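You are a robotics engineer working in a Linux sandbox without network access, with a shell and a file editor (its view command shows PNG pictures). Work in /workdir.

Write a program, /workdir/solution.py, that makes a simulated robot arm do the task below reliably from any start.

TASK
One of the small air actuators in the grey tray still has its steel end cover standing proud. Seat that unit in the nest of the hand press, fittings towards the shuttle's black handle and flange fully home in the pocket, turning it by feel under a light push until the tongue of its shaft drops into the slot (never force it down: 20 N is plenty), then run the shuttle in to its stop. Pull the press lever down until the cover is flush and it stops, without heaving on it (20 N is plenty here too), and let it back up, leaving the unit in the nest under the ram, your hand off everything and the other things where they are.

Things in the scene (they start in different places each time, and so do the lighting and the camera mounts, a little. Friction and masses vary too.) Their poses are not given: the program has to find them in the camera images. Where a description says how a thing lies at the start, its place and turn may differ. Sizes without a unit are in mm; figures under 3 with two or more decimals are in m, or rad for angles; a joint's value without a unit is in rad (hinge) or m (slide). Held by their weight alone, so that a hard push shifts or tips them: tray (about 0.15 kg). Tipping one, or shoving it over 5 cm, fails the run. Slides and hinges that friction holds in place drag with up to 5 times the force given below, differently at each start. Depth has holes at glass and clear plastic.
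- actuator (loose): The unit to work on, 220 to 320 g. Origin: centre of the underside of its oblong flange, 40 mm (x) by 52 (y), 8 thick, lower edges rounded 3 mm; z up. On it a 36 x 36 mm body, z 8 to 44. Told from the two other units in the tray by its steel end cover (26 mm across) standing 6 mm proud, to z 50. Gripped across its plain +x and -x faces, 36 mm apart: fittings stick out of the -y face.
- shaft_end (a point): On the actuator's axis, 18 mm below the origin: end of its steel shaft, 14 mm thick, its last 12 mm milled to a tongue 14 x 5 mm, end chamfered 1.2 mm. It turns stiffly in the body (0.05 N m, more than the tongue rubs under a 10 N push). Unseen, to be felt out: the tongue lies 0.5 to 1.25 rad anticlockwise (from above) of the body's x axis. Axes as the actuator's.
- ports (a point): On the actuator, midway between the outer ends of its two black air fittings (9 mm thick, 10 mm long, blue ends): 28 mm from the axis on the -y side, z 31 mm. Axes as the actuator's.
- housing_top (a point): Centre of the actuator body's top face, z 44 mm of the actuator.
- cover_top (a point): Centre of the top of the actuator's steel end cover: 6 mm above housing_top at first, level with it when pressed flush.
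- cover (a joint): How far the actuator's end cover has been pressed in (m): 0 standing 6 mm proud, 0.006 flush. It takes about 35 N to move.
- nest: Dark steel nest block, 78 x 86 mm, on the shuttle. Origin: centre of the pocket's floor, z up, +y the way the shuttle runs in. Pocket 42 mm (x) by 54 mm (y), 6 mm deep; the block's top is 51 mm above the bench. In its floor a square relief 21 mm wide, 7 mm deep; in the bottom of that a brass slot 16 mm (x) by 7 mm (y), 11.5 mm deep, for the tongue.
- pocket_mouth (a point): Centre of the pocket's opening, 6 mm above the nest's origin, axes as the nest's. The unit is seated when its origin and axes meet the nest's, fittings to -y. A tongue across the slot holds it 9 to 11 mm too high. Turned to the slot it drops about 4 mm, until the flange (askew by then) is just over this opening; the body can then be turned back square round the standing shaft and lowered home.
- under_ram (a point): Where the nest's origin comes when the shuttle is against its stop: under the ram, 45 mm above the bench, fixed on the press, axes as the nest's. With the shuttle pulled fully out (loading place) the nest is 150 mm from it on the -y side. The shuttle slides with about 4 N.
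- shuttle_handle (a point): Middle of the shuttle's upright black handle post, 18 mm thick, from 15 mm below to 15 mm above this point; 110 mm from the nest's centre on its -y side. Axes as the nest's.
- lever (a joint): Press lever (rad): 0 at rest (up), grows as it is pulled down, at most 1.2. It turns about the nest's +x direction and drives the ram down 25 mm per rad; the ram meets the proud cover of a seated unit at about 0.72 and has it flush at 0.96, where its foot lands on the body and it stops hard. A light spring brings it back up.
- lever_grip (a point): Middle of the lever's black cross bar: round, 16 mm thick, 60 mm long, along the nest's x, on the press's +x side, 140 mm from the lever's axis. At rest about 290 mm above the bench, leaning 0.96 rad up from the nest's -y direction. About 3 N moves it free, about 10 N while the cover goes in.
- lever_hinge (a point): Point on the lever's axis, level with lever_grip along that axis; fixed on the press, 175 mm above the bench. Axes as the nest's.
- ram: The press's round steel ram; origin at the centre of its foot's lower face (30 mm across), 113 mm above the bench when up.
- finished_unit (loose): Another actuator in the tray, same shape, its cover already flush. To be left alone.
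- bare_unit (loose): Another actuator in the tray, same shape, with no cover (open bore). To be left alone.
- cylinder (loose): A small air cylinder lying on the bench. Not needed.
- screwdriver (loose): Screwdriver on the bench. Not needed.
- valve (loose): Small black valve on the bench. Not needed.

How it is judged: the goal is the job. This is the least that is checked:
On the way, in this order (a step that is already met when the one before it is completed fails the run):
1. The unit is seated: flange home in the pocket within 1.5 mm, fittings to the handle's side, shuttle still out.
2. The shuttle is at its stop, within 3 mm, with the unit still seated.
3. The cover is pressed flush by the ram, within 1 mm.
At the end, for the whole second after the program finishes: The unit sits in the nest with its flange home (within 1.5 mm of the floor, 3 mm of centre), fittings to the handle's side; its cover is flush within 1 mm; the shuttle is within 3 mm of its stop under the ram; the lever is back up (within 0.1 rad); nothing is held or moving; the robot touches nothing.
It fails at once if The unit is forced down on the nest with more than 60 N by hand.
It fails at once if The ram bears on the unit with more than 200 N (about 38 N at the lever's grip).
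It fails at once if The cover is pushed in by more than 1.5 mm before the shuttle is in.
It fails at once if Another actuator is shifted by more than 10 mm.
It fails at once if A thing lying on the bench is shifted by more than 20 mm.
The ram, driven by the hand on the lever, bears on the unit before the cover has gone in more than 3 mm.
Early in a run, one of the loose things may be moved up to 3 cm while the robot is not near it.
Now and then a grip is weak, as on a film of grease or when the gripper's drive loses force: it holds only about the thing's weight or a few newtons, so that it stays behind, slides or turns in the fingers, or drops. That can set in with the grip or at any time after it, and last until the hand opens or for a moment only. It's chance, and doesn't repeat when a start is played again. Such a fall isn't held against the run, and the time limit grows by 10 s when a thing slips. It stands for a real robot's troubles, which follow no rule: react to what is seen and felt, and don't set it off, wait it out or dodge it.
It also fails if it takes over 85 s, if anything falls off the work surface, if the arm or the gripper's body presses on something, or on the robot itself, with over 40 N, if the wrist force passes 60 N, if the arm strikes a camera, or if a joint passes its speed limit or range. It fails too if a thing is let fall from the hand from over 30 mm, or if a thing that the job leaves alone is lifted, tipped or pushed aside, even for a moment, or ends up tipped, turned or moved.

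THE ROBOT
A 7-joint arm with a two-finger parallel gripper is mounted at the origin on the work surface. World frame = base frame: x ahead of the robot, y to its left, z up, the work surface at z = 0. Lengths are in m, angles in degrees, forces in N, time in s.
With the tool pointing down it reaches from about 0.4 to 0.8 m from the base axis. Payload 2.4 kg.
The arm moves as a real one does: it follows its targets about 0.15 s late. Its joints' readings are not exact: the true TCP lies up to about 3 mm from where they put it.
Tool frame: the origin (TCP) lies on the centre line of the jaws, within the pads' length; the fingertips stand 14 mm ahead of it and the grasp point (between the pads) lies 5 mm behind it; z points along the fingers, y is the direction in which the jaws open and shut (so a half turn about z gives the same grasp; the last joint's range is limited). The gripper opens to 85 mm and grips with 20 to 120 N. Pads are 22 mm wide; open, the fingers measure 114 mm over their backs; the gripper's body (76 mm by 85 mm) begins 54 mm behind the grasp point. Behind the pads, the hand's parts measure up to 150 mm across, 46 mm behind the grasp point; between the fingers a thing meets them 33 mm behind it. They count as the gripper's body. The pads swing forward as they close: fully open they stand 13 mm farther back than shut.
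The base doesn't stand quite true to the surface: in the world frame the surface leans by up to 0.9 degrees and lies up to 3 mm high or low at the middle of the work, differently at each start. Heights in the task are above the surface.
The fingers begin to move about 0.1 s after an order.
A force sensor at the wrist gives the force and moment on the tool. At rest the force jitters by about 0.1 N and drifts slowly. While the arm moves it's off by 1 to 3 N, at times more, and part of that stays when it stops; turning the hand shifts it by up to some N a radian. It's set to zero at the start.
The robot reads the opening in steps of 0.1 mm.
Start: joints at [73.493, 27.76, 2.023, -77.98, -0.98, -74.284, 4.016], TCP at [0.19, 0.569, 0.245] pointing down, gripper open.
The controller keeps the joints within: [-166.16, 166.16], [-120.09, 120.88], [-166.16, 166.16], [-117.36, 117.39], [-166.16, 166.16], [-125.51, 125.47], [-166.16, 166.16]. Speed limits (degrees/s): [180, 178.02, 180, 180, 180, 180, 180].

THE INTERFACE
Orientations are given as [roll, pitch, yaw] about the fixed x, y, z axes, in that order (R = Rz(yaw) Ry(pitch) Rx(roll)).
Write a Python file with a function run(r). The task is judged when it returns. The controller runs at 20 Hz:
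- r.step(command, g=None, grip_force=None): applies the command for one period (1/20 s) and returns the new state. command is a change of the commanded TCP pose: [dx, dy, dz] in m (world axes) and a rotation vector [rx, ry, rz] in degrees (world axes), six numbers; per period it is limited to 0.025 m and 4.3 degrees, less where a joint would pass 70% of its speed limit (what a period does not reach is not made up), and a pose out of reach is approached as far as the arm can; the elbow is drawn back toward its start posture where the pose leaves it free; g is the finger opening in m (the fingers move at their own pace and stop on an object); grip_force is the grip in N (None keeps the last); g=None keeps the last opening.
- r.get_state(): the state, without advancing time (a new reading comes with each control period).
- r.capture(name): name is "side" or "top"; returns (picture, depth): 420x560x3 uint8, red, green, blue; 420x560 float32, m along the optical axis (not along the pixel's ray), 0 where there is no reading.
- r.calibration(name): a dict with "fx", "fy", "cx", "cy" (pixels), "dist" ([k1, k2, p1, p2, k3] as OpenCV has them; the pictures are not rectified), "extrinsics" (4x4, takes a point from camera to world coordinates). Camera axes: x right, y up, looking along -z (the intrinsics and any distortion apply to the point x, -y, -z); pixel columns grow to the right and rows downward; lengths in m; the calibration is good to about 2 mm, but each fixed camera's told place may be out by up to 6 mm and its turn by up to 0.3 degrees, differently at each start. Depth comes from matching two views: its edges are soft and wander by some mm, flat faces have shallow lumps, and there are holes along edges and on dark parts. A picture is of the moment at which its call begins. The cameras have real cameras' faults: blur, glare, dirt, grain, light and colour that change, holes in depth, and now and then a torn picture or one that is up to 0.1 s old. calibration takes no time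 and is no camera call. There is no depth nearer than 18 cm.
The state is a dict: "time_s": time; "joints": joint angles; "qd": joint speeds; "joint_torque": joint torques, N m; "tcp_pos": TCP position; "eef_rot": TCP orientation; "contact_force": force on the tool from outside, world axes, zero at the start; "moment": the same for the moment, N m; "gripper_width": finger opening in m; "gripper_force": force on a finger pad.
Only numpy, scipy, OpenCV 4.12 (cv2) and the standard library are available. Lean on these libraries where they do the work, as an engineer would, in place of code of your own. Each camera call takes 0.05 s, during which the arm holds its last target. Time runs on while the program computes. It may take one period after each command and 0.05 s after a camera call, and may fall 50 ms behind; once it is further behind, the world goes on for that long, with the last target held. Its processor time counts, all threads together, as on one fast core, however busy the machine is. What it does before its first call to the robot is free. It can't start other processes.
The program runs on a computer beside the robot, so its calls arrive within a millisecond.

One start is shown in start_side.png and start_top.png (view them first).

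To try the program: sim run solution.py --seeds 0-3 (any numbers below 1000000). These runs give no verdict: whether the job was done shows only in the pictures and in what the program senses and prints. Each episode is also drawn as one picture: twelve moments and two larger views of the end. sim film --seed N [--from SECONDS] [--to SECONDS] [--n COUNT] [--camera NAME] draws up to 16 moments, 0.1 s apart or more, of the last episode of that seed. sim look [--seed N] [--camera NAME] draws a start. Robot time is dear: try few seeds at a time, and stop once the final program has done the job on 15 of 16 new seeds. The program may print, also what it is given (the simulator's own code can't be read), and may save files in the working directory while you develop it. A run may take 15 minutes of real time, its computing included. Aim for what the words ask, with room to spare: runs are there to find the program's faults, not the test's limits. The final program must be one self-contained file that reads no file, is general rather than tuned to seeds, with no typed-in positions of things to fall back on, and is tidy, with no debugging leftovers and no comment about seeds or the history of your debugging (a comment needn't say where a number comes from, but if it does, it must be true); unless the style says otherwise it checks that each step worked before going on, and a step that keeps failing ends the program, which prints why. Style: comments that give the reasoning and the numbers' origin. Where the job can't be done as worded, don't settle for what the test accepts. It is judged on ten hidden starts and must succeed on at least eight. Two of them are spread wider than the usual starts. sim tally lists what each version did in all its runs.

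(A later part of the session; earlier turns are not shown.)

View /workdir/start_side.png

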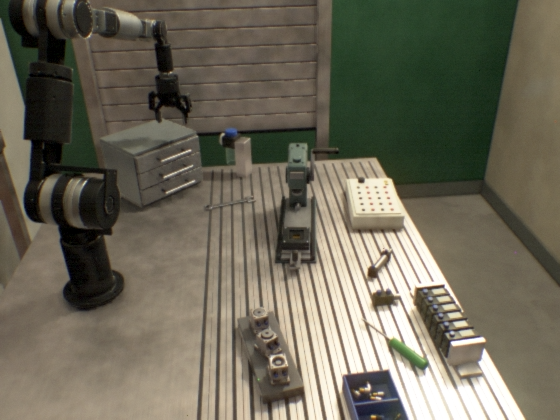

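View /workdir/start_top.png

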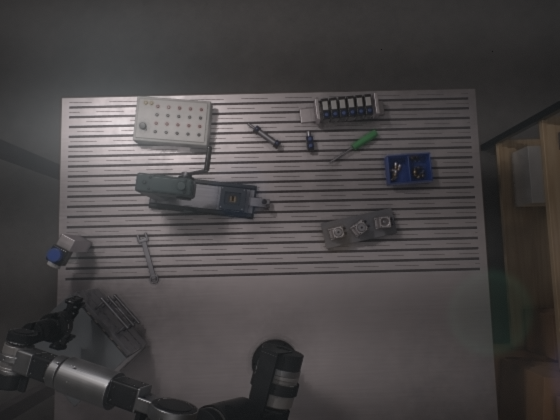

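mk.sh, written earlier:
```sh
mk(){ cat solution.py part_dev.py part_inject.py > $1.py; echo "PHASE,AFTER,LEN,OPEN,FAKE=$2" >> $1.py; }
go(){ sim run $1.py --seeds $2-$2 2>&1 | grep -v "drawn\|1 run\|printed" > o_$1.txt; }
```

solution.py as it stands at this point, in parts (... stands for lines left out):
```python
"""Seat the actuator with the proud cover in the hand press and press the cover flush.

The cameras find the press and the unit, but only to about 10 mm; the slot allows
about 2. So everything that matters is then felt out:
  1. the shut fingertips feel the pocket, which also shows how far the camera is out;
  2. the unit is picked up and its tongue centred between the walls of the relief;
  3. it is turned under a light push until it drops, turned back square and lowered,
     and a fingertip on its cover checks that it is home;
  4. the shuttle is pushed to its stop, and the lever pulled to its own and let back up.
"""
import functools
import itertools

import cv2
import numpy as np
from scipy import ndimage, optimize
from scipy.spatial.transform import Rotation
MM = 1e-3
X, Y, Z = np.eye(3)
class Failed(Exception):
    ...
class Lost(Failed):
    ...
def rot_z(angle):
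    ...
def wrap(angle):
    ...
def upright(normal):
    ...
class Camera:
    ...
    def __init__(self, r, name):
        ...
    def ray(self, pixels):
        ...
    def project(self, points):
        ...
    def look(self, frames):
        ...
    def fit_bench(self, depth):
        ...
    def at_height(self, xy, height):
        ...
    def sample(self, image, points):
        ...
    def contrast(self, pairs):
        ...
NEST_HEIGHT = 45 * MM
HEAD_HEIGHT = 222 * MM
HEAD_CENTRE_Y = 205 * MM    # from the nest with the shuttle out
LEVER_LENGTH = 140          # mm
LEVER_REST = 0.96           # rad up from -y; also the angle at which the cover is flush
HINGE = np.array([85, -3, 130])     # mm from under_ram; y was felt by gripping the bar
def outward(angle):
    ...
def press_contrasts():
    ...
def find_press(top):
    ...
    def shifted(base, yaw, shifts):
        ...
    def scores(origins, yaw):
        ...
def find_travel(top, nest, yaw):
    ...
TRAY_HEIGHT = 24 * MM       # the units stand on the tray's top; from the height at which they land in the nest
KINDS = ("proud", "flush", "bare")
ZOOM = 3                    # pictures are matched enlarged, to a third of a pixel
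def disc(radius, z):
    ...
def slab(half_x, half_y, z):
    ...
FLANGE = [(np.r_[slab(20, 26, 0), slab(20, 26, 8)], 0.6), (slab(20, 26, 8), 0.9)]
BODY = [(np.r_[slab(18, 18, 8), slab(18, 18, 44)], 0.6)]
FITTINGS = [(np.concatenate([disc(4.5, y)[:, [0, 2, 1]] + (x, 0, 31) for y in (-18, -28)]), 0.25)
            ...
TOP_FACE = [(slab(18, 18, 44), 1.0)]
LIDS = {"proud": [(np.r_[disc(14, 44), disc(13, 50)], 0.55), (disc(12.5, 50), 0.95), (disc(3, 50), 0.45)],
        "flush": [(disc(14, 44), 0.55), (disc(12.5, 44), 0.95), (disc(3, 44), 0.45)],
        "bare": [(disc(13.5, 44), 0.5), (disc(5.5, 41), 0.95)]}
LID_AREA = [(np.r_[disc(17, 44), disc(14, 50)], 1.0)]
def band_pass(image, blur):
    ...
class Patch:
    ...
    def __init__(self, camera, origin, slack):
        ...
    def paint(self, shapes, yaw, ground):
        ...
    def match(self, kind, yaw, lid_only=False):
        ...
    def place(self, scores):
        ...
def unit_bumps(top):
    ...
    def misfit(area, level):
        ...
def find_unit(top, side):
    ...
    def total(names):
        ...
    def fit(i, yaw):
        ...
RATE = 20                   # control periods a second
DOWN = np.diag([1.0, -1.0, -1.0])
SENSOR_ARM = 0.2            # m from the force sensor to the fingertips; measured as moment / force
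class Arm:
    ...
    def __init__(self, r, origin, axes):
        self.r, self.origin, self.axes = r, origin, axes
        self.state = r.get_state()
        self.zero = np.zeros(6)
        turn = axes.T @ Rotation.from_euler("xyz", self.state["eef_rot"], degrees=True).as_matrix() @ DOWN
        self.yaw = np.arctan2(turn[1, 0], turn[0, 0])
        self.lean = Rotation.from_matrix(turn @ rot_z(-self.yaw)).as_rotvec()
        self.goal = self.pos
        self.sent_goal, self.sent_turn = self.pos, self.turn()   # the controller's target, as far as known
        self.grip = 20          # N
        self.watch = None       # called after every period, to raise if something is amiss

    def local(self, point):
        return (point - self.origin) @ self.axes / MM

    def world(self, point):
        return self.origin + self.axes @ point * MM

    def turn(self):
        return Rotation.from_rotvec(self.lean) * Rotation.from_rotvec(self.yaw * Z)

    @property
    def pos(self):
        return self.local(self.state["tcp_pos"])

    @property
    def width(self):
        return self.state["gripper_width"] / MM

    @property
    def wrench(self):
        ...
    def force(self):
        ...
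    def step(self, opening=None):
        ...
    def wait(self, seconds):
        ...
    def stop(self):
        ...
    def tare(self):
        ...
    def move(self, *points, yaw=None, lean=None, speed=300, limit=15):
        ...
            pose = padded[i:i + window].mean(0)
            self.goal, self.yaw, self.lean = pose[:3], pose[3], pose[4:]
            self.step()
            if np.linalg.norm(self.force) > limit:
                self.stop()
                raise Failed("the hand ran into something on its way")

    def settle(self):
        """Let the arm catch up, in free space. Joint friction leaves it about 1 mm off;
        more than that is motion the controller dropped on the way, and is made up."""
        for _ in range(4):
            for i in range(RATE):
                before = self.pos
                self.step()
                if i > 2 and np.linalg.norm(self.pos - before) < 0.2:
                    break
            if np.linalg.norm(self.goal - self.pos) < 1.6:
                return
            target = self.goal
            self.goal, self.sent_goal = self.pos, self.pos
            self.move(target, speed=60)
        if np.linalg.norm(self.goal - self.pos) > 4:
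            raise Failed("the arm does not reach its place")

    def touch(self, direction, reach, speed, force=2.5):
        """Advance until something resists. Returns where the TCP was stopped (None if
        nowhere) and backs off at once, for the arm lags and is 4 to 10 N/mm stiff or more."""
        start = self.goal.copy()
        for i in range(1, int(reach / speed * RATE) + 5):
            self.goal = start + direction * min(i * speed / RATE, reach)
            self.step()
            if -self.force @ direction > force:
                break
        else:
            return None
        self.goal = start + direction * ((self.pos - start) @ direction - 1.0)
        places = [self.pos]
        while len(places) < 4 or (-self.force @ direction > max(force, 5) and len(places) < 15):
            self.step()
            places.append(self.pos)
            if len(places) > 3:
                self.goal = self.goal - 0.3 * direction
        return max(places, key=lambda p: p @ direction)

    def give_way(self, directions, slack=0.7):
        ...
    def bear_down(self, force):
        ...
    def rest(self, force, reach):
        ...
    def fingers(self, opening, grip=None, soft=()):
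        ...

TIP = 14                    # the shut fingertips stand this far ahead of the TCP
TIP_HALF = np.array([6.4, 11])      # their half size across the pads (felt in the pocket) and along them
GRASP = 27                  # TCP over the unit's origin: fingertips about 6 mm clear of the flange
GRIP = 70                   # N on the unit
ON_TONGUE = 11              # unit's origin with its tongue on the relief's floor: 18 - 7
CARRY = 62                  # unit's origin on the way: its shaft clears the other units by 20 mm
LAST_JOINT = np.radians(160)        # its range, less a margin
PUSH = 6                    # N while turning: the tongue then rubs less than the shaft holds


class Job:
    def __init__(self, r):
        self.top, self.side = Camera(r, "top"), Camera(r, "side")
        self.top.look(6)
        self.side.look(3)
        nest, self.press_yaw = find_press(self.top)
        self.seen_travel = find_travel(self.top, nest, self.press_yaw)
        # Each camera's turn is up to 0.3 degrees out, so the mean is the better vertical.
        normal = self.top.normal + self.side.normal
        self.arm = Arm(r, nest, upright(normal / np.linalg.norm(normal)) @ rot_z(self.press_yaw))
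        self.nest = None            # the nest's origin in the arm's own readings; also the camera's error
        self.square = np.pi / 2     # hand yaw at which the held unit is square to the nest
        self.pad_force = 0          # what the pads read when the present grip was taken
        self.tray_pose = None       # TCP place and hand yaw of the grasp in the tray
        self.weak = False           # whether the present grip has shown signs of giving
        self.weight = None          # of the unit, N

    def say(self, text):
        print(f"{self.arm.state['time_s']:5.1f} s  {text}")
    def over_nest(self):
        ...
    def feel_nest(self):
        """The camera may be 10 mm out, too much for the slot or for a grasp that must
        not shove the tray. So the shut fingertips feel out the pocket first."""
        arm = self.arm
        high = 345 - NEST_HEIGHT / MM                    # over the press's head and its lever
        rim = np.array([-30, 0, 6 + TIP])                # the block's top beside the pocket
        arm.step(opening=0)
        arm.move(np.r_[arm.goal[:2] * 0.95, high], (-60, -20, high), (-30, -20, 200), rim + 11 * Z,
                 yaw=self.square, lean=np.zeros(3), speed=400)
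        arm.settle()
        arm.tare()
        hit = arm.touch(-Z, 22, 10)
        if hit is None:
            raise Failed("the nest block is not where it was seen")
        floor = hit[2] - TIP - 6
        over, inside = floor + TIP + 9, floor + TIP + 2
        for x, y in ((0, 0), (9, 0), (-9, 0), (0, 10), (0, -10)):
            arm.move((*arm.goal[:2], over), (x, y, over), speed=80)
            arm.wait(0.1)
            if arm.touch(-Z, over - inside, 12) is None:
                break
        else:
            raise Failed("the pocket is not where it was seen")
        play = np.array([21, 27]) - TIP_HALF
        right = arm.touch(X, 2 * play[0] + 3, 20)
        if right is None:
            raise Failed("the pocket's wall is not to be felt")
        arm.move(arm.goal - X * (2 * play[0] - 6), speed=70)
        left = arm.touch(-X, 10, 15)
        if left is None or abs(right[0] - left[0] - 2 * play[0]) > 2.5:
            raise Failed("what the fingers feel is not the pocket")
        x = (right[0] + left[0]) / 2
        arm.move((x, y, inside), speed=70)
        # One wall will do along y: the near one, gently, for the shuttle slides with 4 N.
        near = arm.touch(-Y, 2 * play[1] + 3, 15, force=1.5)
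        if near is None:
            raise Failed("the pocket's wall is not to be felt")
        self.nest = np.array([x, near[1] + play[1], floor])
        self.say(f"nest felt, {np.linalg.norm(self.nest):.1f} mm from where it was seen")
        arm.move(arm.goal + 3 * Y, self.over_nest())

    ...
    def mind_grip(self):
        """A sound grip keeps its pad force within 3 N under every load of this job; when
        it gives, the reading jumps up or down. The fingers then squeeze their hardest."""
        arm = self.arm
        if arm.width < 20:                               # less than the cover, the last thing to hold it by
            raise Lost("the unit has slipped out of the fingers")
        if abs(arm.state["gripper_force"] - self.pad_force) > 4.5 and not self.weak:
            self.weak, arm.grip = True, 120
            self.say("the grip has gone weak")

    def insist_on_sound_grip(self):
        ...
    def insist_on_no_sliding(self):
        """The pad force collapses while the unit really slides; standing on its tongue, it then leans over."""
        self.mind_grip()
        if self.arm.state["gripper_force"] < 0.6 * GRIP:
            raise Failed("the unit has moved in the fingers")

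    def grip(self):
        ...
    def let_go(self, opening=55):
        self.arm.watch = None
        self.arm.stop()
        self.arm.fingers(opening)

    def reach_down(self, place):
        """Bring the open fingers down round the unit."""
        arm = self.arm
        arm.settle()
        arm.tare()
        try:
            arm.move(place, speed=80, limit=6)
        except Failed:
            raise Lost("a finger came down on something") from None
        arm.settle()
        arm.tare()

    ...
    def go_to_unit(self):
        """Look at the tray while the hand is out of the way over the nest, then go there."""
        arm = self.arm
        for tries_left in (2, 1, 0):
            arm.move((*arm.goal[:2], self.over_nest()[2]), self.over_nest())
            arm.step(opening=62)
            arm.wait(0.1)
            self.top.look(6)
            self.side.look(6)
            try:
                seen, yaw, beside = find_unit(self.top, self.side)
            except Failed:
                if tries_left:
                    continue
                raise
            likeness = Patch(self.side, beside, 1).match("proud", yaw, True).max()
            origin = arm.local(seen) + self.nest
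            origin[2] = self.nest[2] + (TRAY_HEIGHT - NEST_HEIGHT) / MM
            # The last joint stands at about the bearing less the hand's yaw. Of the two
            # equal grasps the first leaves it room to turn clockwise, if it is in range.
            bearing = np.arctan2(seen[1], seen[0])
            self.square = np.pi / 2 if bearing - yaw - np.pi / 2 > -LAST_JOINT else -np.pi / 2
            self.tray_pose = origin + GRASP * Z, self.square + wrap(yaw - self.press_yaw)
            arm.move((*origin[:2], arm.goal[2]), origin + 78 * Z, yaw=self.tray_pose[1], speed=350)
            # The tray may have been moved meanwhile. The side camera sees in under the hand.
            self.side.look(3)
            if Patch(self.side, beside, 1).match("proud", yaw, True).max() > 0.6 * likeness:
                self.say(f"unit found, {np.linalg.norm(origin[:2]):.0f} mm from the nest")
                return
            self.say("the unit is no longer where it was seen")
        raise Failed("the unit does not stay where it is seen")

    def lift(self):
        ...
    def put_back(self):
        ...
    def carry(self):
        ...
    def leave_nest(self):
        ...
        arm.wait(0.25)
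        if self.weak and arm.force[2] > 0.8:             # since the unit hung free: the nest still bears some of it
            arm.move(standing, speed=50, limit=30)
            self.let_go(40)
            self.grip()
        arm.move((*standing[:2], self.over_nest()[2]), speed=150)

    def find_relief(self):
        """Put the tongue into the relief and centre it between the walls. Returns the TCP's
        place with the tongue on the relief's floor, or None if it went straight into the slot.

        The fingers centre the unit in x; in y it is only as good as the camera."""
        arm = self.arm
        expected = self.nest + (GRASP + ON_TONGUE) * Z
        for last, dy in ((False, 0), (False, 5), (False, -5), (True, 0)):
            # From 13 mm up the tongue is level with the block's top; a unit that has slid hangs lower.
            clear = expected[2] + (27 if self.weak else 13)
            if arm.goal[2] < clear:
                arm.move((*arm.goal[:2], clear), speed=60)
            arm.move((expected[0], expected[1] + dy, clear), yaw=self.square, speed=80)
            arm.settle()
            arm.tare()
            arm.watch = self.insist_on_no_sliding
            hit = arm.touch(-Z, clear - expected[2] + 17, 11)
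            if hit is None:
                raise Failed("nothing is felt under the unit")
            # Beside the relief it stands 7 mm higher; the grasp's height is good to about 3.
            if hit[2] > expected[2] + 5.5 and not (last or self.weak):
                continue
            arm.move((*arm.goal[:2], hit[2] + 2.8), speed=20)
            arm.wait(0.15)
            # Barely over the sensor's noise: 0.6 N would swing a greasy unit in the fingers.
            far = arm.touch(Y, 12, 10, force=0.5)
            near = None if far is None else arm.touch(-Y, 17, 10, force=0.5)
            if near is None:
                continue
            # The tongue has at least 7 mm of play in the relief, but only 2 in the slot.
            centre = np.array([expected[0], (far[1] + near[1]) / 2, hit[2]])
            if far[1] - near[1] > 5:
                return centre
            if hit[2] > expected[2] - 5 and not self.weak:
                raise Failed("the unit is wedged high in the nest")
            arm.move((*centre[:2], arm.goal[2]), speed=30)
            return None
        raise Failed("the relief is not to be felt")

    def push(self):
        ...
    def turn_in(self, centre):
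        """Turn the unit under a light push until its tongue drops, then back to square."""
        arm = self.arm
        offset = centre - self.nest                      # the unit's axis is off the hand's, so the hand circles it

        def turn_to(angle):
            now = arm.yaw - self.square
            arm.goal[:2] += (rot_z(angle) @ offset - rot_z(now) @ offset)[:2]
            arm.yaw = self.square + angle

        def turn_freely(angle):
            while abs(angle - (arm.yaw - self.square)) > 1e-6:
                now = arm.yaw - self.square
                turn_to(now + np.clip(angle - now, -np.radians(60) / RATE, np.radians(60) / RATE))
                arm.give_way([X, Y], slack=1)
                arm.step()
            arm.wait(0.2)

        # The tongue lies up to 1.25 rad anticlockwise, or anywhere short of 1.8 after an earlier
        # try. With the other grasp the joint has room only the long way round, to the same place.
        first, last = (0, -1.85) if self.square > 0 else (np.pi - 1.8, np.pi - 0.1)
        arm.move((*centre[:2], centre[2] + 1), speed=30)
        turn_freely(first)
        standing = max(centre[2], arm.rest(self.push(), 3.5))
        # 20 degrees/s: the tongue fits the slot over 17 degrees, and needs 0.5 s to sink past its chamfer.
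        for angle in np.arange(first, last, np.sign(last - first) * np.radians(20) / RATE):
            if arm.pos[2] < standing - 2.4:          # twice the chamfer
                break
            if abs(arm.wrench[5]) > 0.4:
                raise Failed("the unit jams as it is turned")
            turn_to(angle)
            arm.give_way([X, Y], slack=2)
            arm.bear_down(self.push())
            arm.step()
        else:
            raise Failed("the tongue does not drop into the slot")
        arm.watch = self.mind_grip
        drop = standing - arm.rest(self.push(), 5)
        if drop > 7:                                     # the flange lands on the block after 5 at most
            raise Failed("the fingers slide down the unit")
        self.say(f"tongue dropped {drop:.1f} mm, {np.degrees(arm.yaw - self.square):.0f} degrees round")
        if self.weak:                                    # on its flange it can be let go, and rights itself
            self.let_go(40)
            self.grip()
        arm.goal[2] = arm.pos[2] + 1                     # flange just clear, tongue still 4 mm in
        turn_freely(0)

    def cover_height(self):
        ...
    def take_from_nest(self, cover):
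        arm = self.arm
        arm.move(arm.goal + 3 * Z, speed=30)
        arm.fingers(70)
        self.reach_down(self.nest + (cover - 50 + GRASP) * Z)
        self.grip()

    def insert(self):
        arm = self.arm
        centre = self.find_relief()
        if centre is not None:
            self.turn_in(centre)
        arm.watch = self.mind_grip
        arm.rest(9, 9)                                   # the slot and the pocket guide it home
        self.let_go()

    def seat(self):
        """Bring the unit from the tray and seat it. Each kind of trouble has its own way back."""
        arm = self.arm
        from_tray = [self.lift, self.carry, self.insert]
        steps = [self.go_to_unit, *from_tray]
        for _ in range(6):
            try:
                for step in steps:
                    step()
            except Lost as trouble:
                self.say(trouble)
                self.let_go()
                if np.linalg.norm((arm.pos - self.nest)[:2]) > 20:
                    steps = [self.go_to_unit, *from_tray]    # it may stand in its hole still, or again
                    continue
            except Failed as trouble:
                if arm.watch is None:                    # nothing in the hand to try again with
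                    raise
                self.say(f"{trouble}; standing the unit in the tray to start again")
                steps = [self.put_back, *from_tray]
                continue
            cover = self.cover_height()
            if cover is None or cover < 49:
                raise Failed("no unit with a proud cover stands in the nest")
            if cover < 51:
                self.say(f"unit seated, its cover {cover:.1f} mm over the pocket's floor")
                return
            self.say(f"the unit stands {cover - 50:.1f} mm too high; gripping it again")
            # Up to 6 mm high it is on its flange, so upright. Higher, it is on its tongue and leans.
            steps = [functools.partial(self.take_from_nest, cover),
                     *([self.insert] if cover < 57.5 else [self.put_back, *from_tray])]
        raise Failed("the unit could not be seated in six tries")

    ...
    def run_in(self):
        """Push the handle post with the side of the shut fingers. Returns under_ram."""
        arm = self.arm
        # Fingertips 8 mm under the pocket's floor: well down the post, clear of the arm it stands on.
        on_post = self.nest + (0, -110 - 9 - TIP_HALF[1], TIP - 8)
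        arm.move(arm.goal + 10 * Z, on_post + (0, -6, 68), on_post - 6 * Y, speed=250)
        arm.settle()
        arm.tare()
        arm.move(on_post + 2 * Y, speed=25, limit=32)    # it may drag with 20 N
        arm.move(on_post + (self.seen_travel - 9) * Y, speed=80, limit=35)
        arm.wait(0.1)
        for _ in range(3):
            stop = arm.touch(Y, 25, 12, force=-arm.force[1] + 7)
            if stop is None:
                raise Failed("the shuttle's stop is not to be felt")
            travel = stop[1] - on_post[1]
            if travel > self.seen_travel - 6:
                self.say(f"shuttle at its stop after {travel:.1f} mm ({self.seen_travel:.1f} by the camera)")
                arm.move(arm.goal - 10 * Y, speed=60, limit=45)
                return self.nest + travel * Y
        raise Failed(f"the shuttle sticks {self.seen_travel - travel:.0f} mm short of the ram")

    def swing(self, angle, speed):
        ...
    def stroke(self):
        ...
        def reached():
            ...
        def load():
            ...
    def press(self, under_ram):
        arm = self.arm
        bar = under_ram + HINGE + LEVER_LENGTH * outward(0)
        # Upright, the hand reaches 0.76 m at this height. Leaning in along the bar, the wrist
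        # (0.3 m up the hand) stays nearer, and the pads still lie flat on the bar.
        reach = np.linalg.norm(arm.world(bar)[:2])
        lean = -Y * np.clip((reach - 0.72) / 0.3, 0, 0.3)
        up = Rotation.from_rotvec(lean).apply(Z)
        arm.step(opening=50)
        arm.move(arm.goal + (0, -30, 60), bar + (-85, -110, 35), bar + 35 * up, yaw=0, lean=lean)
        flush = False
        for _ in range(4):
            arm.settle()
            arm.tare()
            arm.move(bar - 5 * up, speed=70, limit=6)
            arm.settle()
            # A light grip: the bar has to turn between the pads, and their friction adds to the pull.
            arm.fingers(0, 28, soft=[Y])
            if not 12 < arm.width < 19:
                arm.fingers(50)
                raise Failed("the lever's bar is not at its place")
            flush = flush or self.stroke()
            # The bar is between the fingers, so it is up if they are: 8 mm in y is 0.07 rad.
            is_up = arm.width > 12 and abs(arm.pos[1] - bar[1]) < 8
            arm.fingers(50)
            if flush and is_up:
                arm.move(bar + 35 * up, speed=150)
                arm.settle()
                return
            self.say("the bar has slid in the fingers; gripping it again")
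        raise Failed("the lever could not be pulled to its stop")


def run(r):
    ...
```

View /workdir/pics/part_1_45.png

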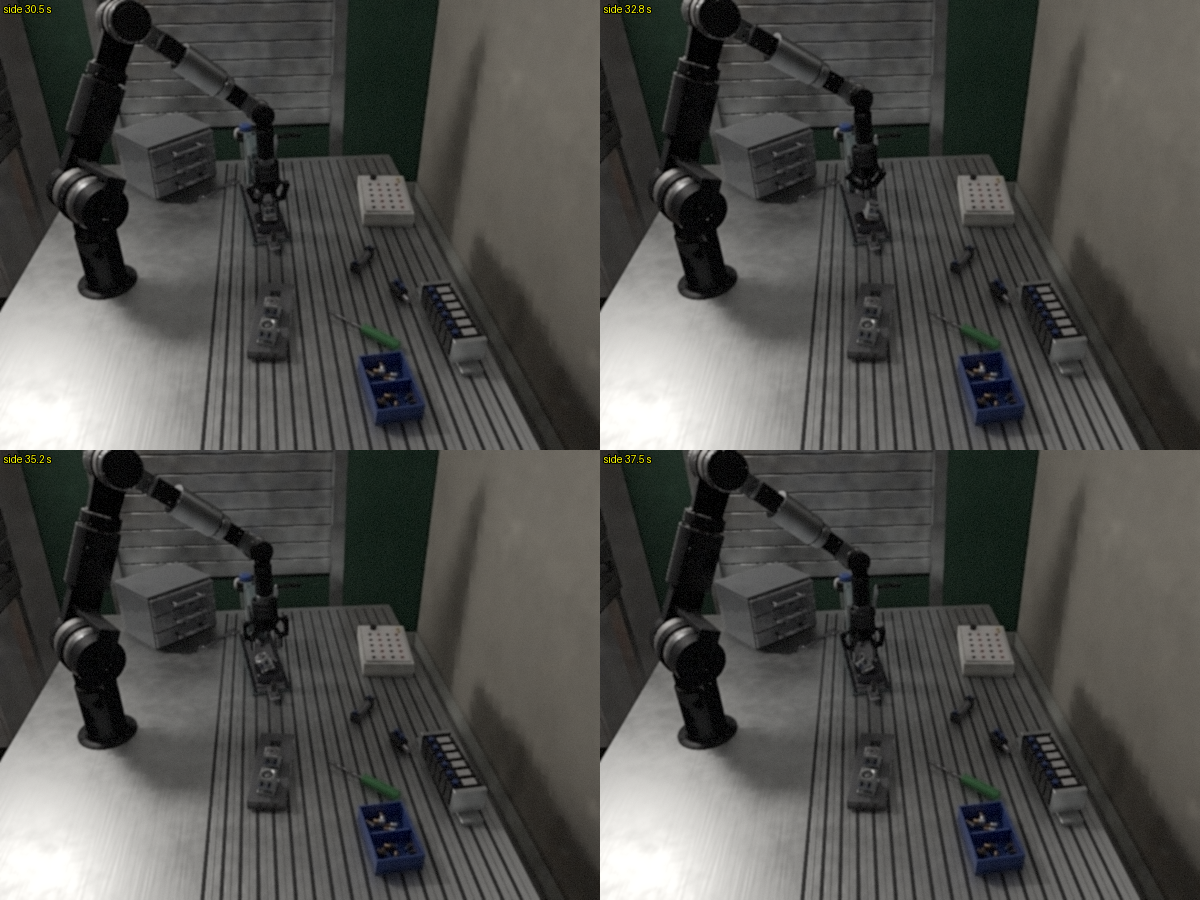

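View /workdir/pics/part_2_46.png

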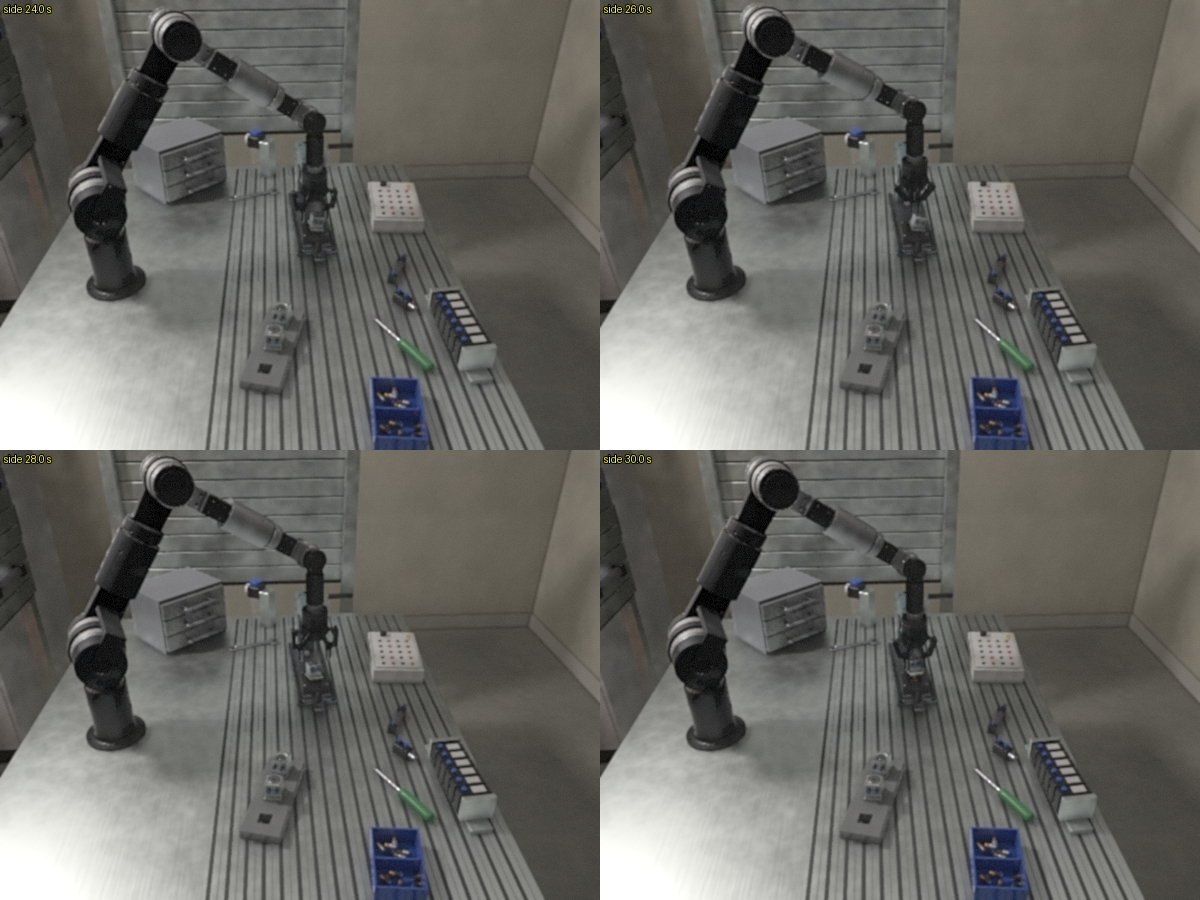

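```bash
cd /workdir; . ./mk.sh
cat solution.py > j3.py; cat >> j3.py <<'E'
def run(r):
    a=Arm(r,np.zeros(3),np.eye(3));a.step(opening=0)
    a.move((200,550,345),(330,200,345),(500,0,345),yaw=np.pi/2,lean=np.zeros(3),speed=400)
    for rad in (480,700):
      for yaw in (110,125,140,155):
        p=np.array([np.cos(-.8)*rad,np.sin(-.8)*rad,130])
        a.move(p,yaw=np.radians(yaw));a.wait(.4);print(rad,yaw,(a.pos-p).round(1),a.state['joints'].round(0),a.state['eef_rot'].round(1))
      a.move(p,yaw=np.radians(110));a.wait(.5);print('back',(a.pos-p).round(1),a.state['joints'].round(0),a.state['eef_rot'].round(1))
E
go j3 47; cat o_j3.txt
```

```text
seed 47: ran (15.0 s)
  peaks (forces smoothed over 0.04 s; joint_speed as a share of its limit): {'wrist_N': 1.68, 'joint_speed': 0.64}
    480 110 [1.2 0.5 0.5] [ -28.   25.  -18. -103.    9.  -53. -159.] [179.9   0.  110.1]
    480 125 [-0.1 -0.4  0.2] [ -44.   20.    3. -107.   -1.  -52. -166.] [-180.     0.   124.9]
    480 140 [ 0.2 -0.1 -0.2] [ -77.   17.   43. -116.  -14.  -53. -166.] [180.    0.  139.3]
    480 155 [14.3 -9.2  2.9] [ -98.   23.   73. -117.  -26.  -59. -166.] [-179.9   -0.8  154.1]
    back [12.9 -8.   1.1] [ -78.   19.   46. -113.  -16.  -55. -134.] [-179.8   -1.   109.2]
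    700 110 [13.6 -8.7  2.2] [ -59.   46.   30.  -67.  -22.  -74. -140.] [-179.9   -0.9  109.1]
    700 125 [14.2 -9.3  2.8] [ -58.   46.   28.  -66.  -20.  -74. -155.] [-179.9   -0.8  124.1]
    700 140 [14.4 -9.5  2.6] [ -64.   46.   39.  -69.  -28.  -75. -165.] [-179.9   -0.8  139. ]
    700 155 [13.8 -9.5  2. ] [ -81.   56.   74.  -76.  -53.  -86. -166.] [-180.    -0.9  154. ]
    back [13.9 -7.8  1.8] [ -70.   47.   49.  -71.  -34.  -77. -131.] [-179.8   -0.9  109.3]
```

```bash
cd /workdir; python3 - <<'E'
s=open('solution.py').read()
def rep(a,b,n=1):
    global s
    assert s.count(a)==n,(a,s.count(a)); s=s.replace(a,b)
def between(a,b,new):
    global s
    i=s.index(a);j=s.index(b,i); s=s[:i]+new+s[j:]
rep("""  3. it is turned under a light push until it drops, turned back square and lowered,
     and a fingertip on its cover checks that it is home;
""","""  3. it is turned under a light push until it drops, turned back square and lowered home;
""")
rep("""and the lever pulled to its own and let back up.
""","""and the lever pulled to its own and let back up.
If the unit moves in the fingers, it is stood in the tray again and taken afresh.
""")
rep("LAST_JOINT = np.radians(160)        # its range, less a margin\n","SQUARE = np.pi / 2          # hand yaw at which the held unit is square to the nest, with room to turn clockwise\n")
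rep("        self.square = np.pi / 2     # hand yaw at which the held unit is square to the nest\n","")
between("            # The last joint stands at about","            arm.move((*origin[:2], arm.goal[2]), origin + 78",
'''            # The last joint stands at about the bearing less the hand's yaw. With the elbow's
            # help that spans a full turn, so go whichever way round keeps it within +-180 degrees.
            bearing = np.arctan2(seen[1], seen[0])
            self.tray_pose = origin + GRASP * Z, bearing - wrap(bearing - yaw - SQUARE) - self.press_yaw
''')
s=s.replace("self.square","SQUARE")
between("        # The tongue lies up to 1.25 rad anticlockwise","        standing = max(",'''        arm.move((*centre[:2], centre[2] + 1), speed=30)
        arm.wait(0.15)
''')
between("        def turn_freely(angle):","        arm.move((*centre[:2], centre[2] + 1)","")
rep('''            arm.yaw = SQUARE + angle
''','''            arm.yaw = SQUARE + angle
            if abs(arm.wrench[5]) > 0.4:                 # N m; the shaft turns with 0.05
                raise Failed("the unit jams as it is turned")
''')
rep('''            if abs(arm.wrench[5]) > 0.4:
                raise Failed("the unit jams as it is turned")
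''','')
rep('''        # 20 degrees/s: the tongue''','''        # Clockwise by up to 1.25 rad, or more if an earlier try has turned the shaft. (The
        # other way round would also find the slot, but the shaft has an end stop in the body.)
        # 20 degrees/s: the tongue''')
rep("np.arange(first, last, np.sign(last - first) * np.radians(20) / RATE)","np.arange(0, -1.85, -np.radians(20) / RATE)")
rep('''        """Turn the unit under a light push until its tongue drops, then back to square."""''','''        """Turn the unit under a light push until its tongue drops, then back to square, and
        lower it. Returns whether it was felt to go all the way home in a sound grip."""''')
rep('''        if self.weak:                                    # on its flange it can be let go, and rights itself
''','''        sound = not self.weak
        if self.weak:                                    # on its flange it can be let go, and rights itself
''')
rep('''        arm.goal[2] = arm.pos[2] + 1                     # flange just clear, tongue still 4 mm in
        turn_freely(0)
''','''        askew = arm.pos[2]
        arm.goal[2] = askew + 1                          # flange just clear, tongue still 4 mm in
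        while arm.yaw < SQUARE:
            turn_to(min(arm.yaw - SQUARE + np.radians(60) / RATE, 0))
            arm.give_way([X, Y], slack=1)
            arm.step()
        arm.wait(0.2)
        home = arm.rest(9, 9)
        if askew - home < 3:                             # let go like this, it might topple
            raise Failed("the flange does not enter the pocket")
        # From tongue to home is 11 mm, less the 0.4 by which the tongue sinks onto the slot's edges.
        return sound and not self.weak and abs(standing - home - 10.6) < 0.6
''')
rep("{np.degrees(arm.yaw - SQUARE):.0f}","{np.degrees(SQUARE - arm.yaw):.0f}")
between("    def insert(self):","    def seat(self):",'''    def insert(self):
        """Seat the held unit and let go of it."""
        centre = self.find_relief()
        if centre is None:
            self.arm.watch = self.mind_grip
            self.arm.rest(9, 9)
        else:
            self.felt_home = self.turn_in(centre)
        self.let_go()

''')
rep('''        self.weight = None          # of the unit, N
''','''        self.weight = None          # of the unit, N
        self.tries = 0              # at seating it
        self.felt_home = False
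''')
rep("        for _ in range(6):\n            try:\n                for step in steps:","        for self.tries in range(6):\n            try:\n                for step in steps:")
rep('''            cover = self.cover_height()
            if cover is None''','''            if self.felt_home:
                self.say("unit seated")
                return
            # The hand's own height proves nothing if the unit may have slid in it.
            cover = self.cover_height()
            if cover is None''')
between("            # Up to 6 mm high it is on its flange",'        raise Failed("the unit could not be seated','''            steps = [functools.partial(self.take_from_nest, cover), self.put_back, *from_tray]
''')
rep("too high; gripping it again","too high; taking it back to the tray")
rep("        arm.fingers(70)\n","        arm.fingers(85)                                  # wide, for it may lean\n")
rep('''        self.arm.watch = None
        self.arm.stop()
        self.arm.fingers(opening)
''','''        arm = self.arm
        arm.watch = None
        arm.stop()
        arm.fingers(max(opening, arm.width))
''')
rep('''        try:
            arm.move(place, speed=80, limit=6)
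        except Failed:
''','''        above = arm.goal.copy()
        try:
            arm.move(place, speed=70, limit=6)
        except Failed:
            arm.move(above, speed=100, limit=np.inf)
''')
# x walls on a retry
between("            # Barely over the sensor's noise","            # The tongue has at least 7 mm",'''            walls = self.feel_walls(Y)
            if walls is None:
                continue
''')
rep('''            centre = np.array([expected[0], (far[1] + near[1]) / 2, hit[2]])
            if far[1] - near[1] > 5:
                return centre
''','''            centre = np.array([expected[0], np.mean(walls), hit[2]])
            if np.ptp(walls) > 5:
                if self.tries > 1 or self.missed_slot:
                    pass
                return centre
''')
rep('''                if self.tries > 1 or self.missed_slot:
                    pass
''','''                if self.missed_slot:                     # then x is in doubt too
                    arm.move((*centre[:2], arm.goal[2]), speed=30)
                    centre[0] = self.nest[0] = np.mean(self.feel_walls(X) or centre[0])
''')
rep("        self.tries = 0              # at seating it\n","        self.missed_slot = False\n")
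rep("for self.tries in range(6)","for _ in range(6)")
rep('''            raise Failed("the tongue does not drop''','''            self.missed_slot = True
            raise Failed("the tongue does not drop''')
rep('''    def find_relief(self):''','''    def feel_walls(self, axis):
        """Where along this axis the tongue meets a wall on either side; None if it does not.
        The force is barely over the sensor's noise: 0.6 N can swing a greasy unit in the fingers."""
        far = self.arm.touch(axis, 12, 10, force=0.5)
        near = None if far is None else self.arm.touch(-axis, 17, 10, force=0.5)
        return None if near is None else (far @ axis, near @ axis)

    def find_relief(self):''')
# shuttle: rise, shut on the way
rep('''        arm.move(arm.goal + 10 * Z, on_post + (0, -6, 68), on_post - 6 * Y, speed=250)
''','''        clear = max(arm.goal[2], self.nest[2] + 50 + TIP + 12)   # over the unit's cover
        arm.move((*arm.goal[:2], clear), speed=200)
        arm.wait(0.1)
        arm.grip = 20
        arm.step(opening=0)
        arm.move((on_post[0], on_post[1] - 6, clear + 10), speed=250)
        arm.move(on_post - 6 * Y, speed=200)
''')
# orientation made up too
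rep('''    def turn(self):
        return Rotation.from_rotvec(self.lean) * Rotation.from_rotvec(self.yaw * Z)
''','''    def turn(self):
        return Rotation.from_rotvec(self.lean) * Rotation.from_rotvec(self.yaw * Z)

    def measured_turn(self):
        hand = Rotation.from_euler("xyz", self.state["eef_rot"], degrees=True).as_matrix()
        return Rotation.from_matrix(self.axes.T @ hand @ DOWN)
''')
rep('''        turn = axes.T @ Rotation.from_euler("xyz", self.state["eef_rot"], degrees=True).as_matrix() @ DOWN
''','''        turn = self.measured_turn().as_matrix()
''')
between("    def settle(self):","    def touch(",'''    def settle(self):
        """Let the arm catch up, in free space. Joint friction leaves it about 1 mm off;
        more than that is motion the controller dropped on the way, and is made up."""
        for _ in range(4):
            for i in range(RATE):
                before = self.pos
                self.step()
                if i > 2 and np.linalg.norm(self.pos - before) < 0.2:
                    break
            askew = (self.turn() * self.measured_turn().inv()).magnitude() > np.radians(0.7)
            if np.linalg.norm(self.goal - self.pos) < 1.6 and not askew:
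                return
            target = self.goal
            self.goal, self.sent_goal = self.pos, self.pos
            if askew:
                self.sent_turn = self.measured_turn()
            self.move(target, speed=60)
        if np.linalg.norm(self.goal - self.pos) > 4:
            raise Failed("the arm does not reach its place")

''')
open('solution.py','w').write(s)
E
. ./mk.sh
cat solution.py part_dev.py | sed 's/reach - 0.72/reach - 0.45/; s/self.missed_slot = False/self.missed_slot = True/' > j1.py
mk j2 "'find_relief',62,30,.045,False"; sed -i 's/if self.arm.state\["gripper_force"\] < 0.6 \* GRIP:/if not hasattr(self,"x") and self.arm.width>40:\n            self.x=1; raise Lost("test")/' j2.py
cat solution.py part_dev.py > dev.py
go j1 45 & go j2 46 & (sim run dev.py --seeds 28-29 | grep -v "drawn\|printed" > o_d.txt) & wait; cat o_j[12].txt o_d.txt
```

```text
seed 45: ran (52.78 s, 0.33 s of it while the program computed)
  peaks (forces smoothed over 0.04 s; joint_speed as a share of its limit): {'wrist_N': 24.04, 'joint_speed': 0.46}
     10.0 s  nest felt, 7.5 mm from where it was seen
     13.0 s  unit found, 335 mm from the nest
     16.7 s  unit lifted, 2.2 N
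     30.1 s  tongue dropped 4.7 mm, 65 degrees round
     33.7 s  unit seated
     39.7 s  shuttle at its stop after 142.9 mm (146.0 by the camera)
     50.1 s  lever stopped at 0.97 rad under 20 N
     51.5 s  done: the cover is flush and the lever is back up
    data/log_22017755.pkl
    j4min -109.8 j7 -117 31
seed 46: ran (74.23 s, 0.28 s of it while the program computed)
  peaks (forces smoothed over 0.04 s; joint_speed as a share of its limit): {'wrist_N': 20.87, 'joint_speed': 0.42}
     10.7 s  nest felt, 1.9 mm from where it was seen
     14.2 s  unit found, 556 mm from the nest
     18.2 s  unit lifted, 3.0 N
    INJECT 23.3333
     23.5 s  the grip has gone weak
     23.5 s  test
     26.5 s  the unit stands 7.4 mm too high; taking it back to the tray
     29.8 s  the grip has gone weak
     39.4 s  unit lifted, 3.1 N
     51.6 s  tongue dropped 4.9 mm, 66 degrees round
     55.3 s  unit seated
     61.5 s  shuttle at its stop after 140.4 mm (143.0 by the camera)
     71.6 s  lever stopped at 0.98 rad under 19 N
     72.9 s  done: the cover is flush and the lever is back up
    data/log_22063125.pkl
    j4min -104.8 j7 -120 23
seed 28: ran (51.98 s, 0.33 s of it while the program computed)
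  peaks (forces smoothed over 0.04 s; joint_speed as a share of its limit): {'wrist_N': 22.77, 'joint_speed': 0.41}
     11.1 s  nest felt, 8.9 mm from where it was seen
     14.2 s  unit found, 405 mm from the nest
     18.4 s  unit lifted, 2.9 N
     28.1 s  tongue dropped 4.7 mm, 41 degrees round
     31.3 s  unit seated
     37.6 s  shuttle at its stop after 147.6 mm (149.5 by the camera)
     49.3 s  lever stopped at 0.99 rad under 20 N
     50.7 s  done: the cover is flush and the lever is back up
    data/log_22025935.pkl
    j4min -111.1 j7 -160 25
seed 29: ran (51.97 s, 0.37 s of it while the program computed)
  peaks (forces smoothed over 0.04 s; joint_speed as a share of its limit): {'wrist_N': 20.36, 'joint_speed': 0.43}
     11.0 s  nest felt, 3.7 mm from where it was seen
     14.3 s  unit found, 454 mm from the nest
     18.4 s  unit lifted, 3.4 N
     29.9 s  tongue dropped 4.5 mm, 44 degrees round
     33.2 s  unit seated
     39.2 s  shuttle at its stop after 139.1 mm (141.0 by the camera)
     49.4 s  lever stopped at 0.98 rad under 18 N
     50.7 s  done: the cover is flush and the lever is back up
    data/log_22019573.pkl
    j4min -96.4 j7 -142 17
2 run
```

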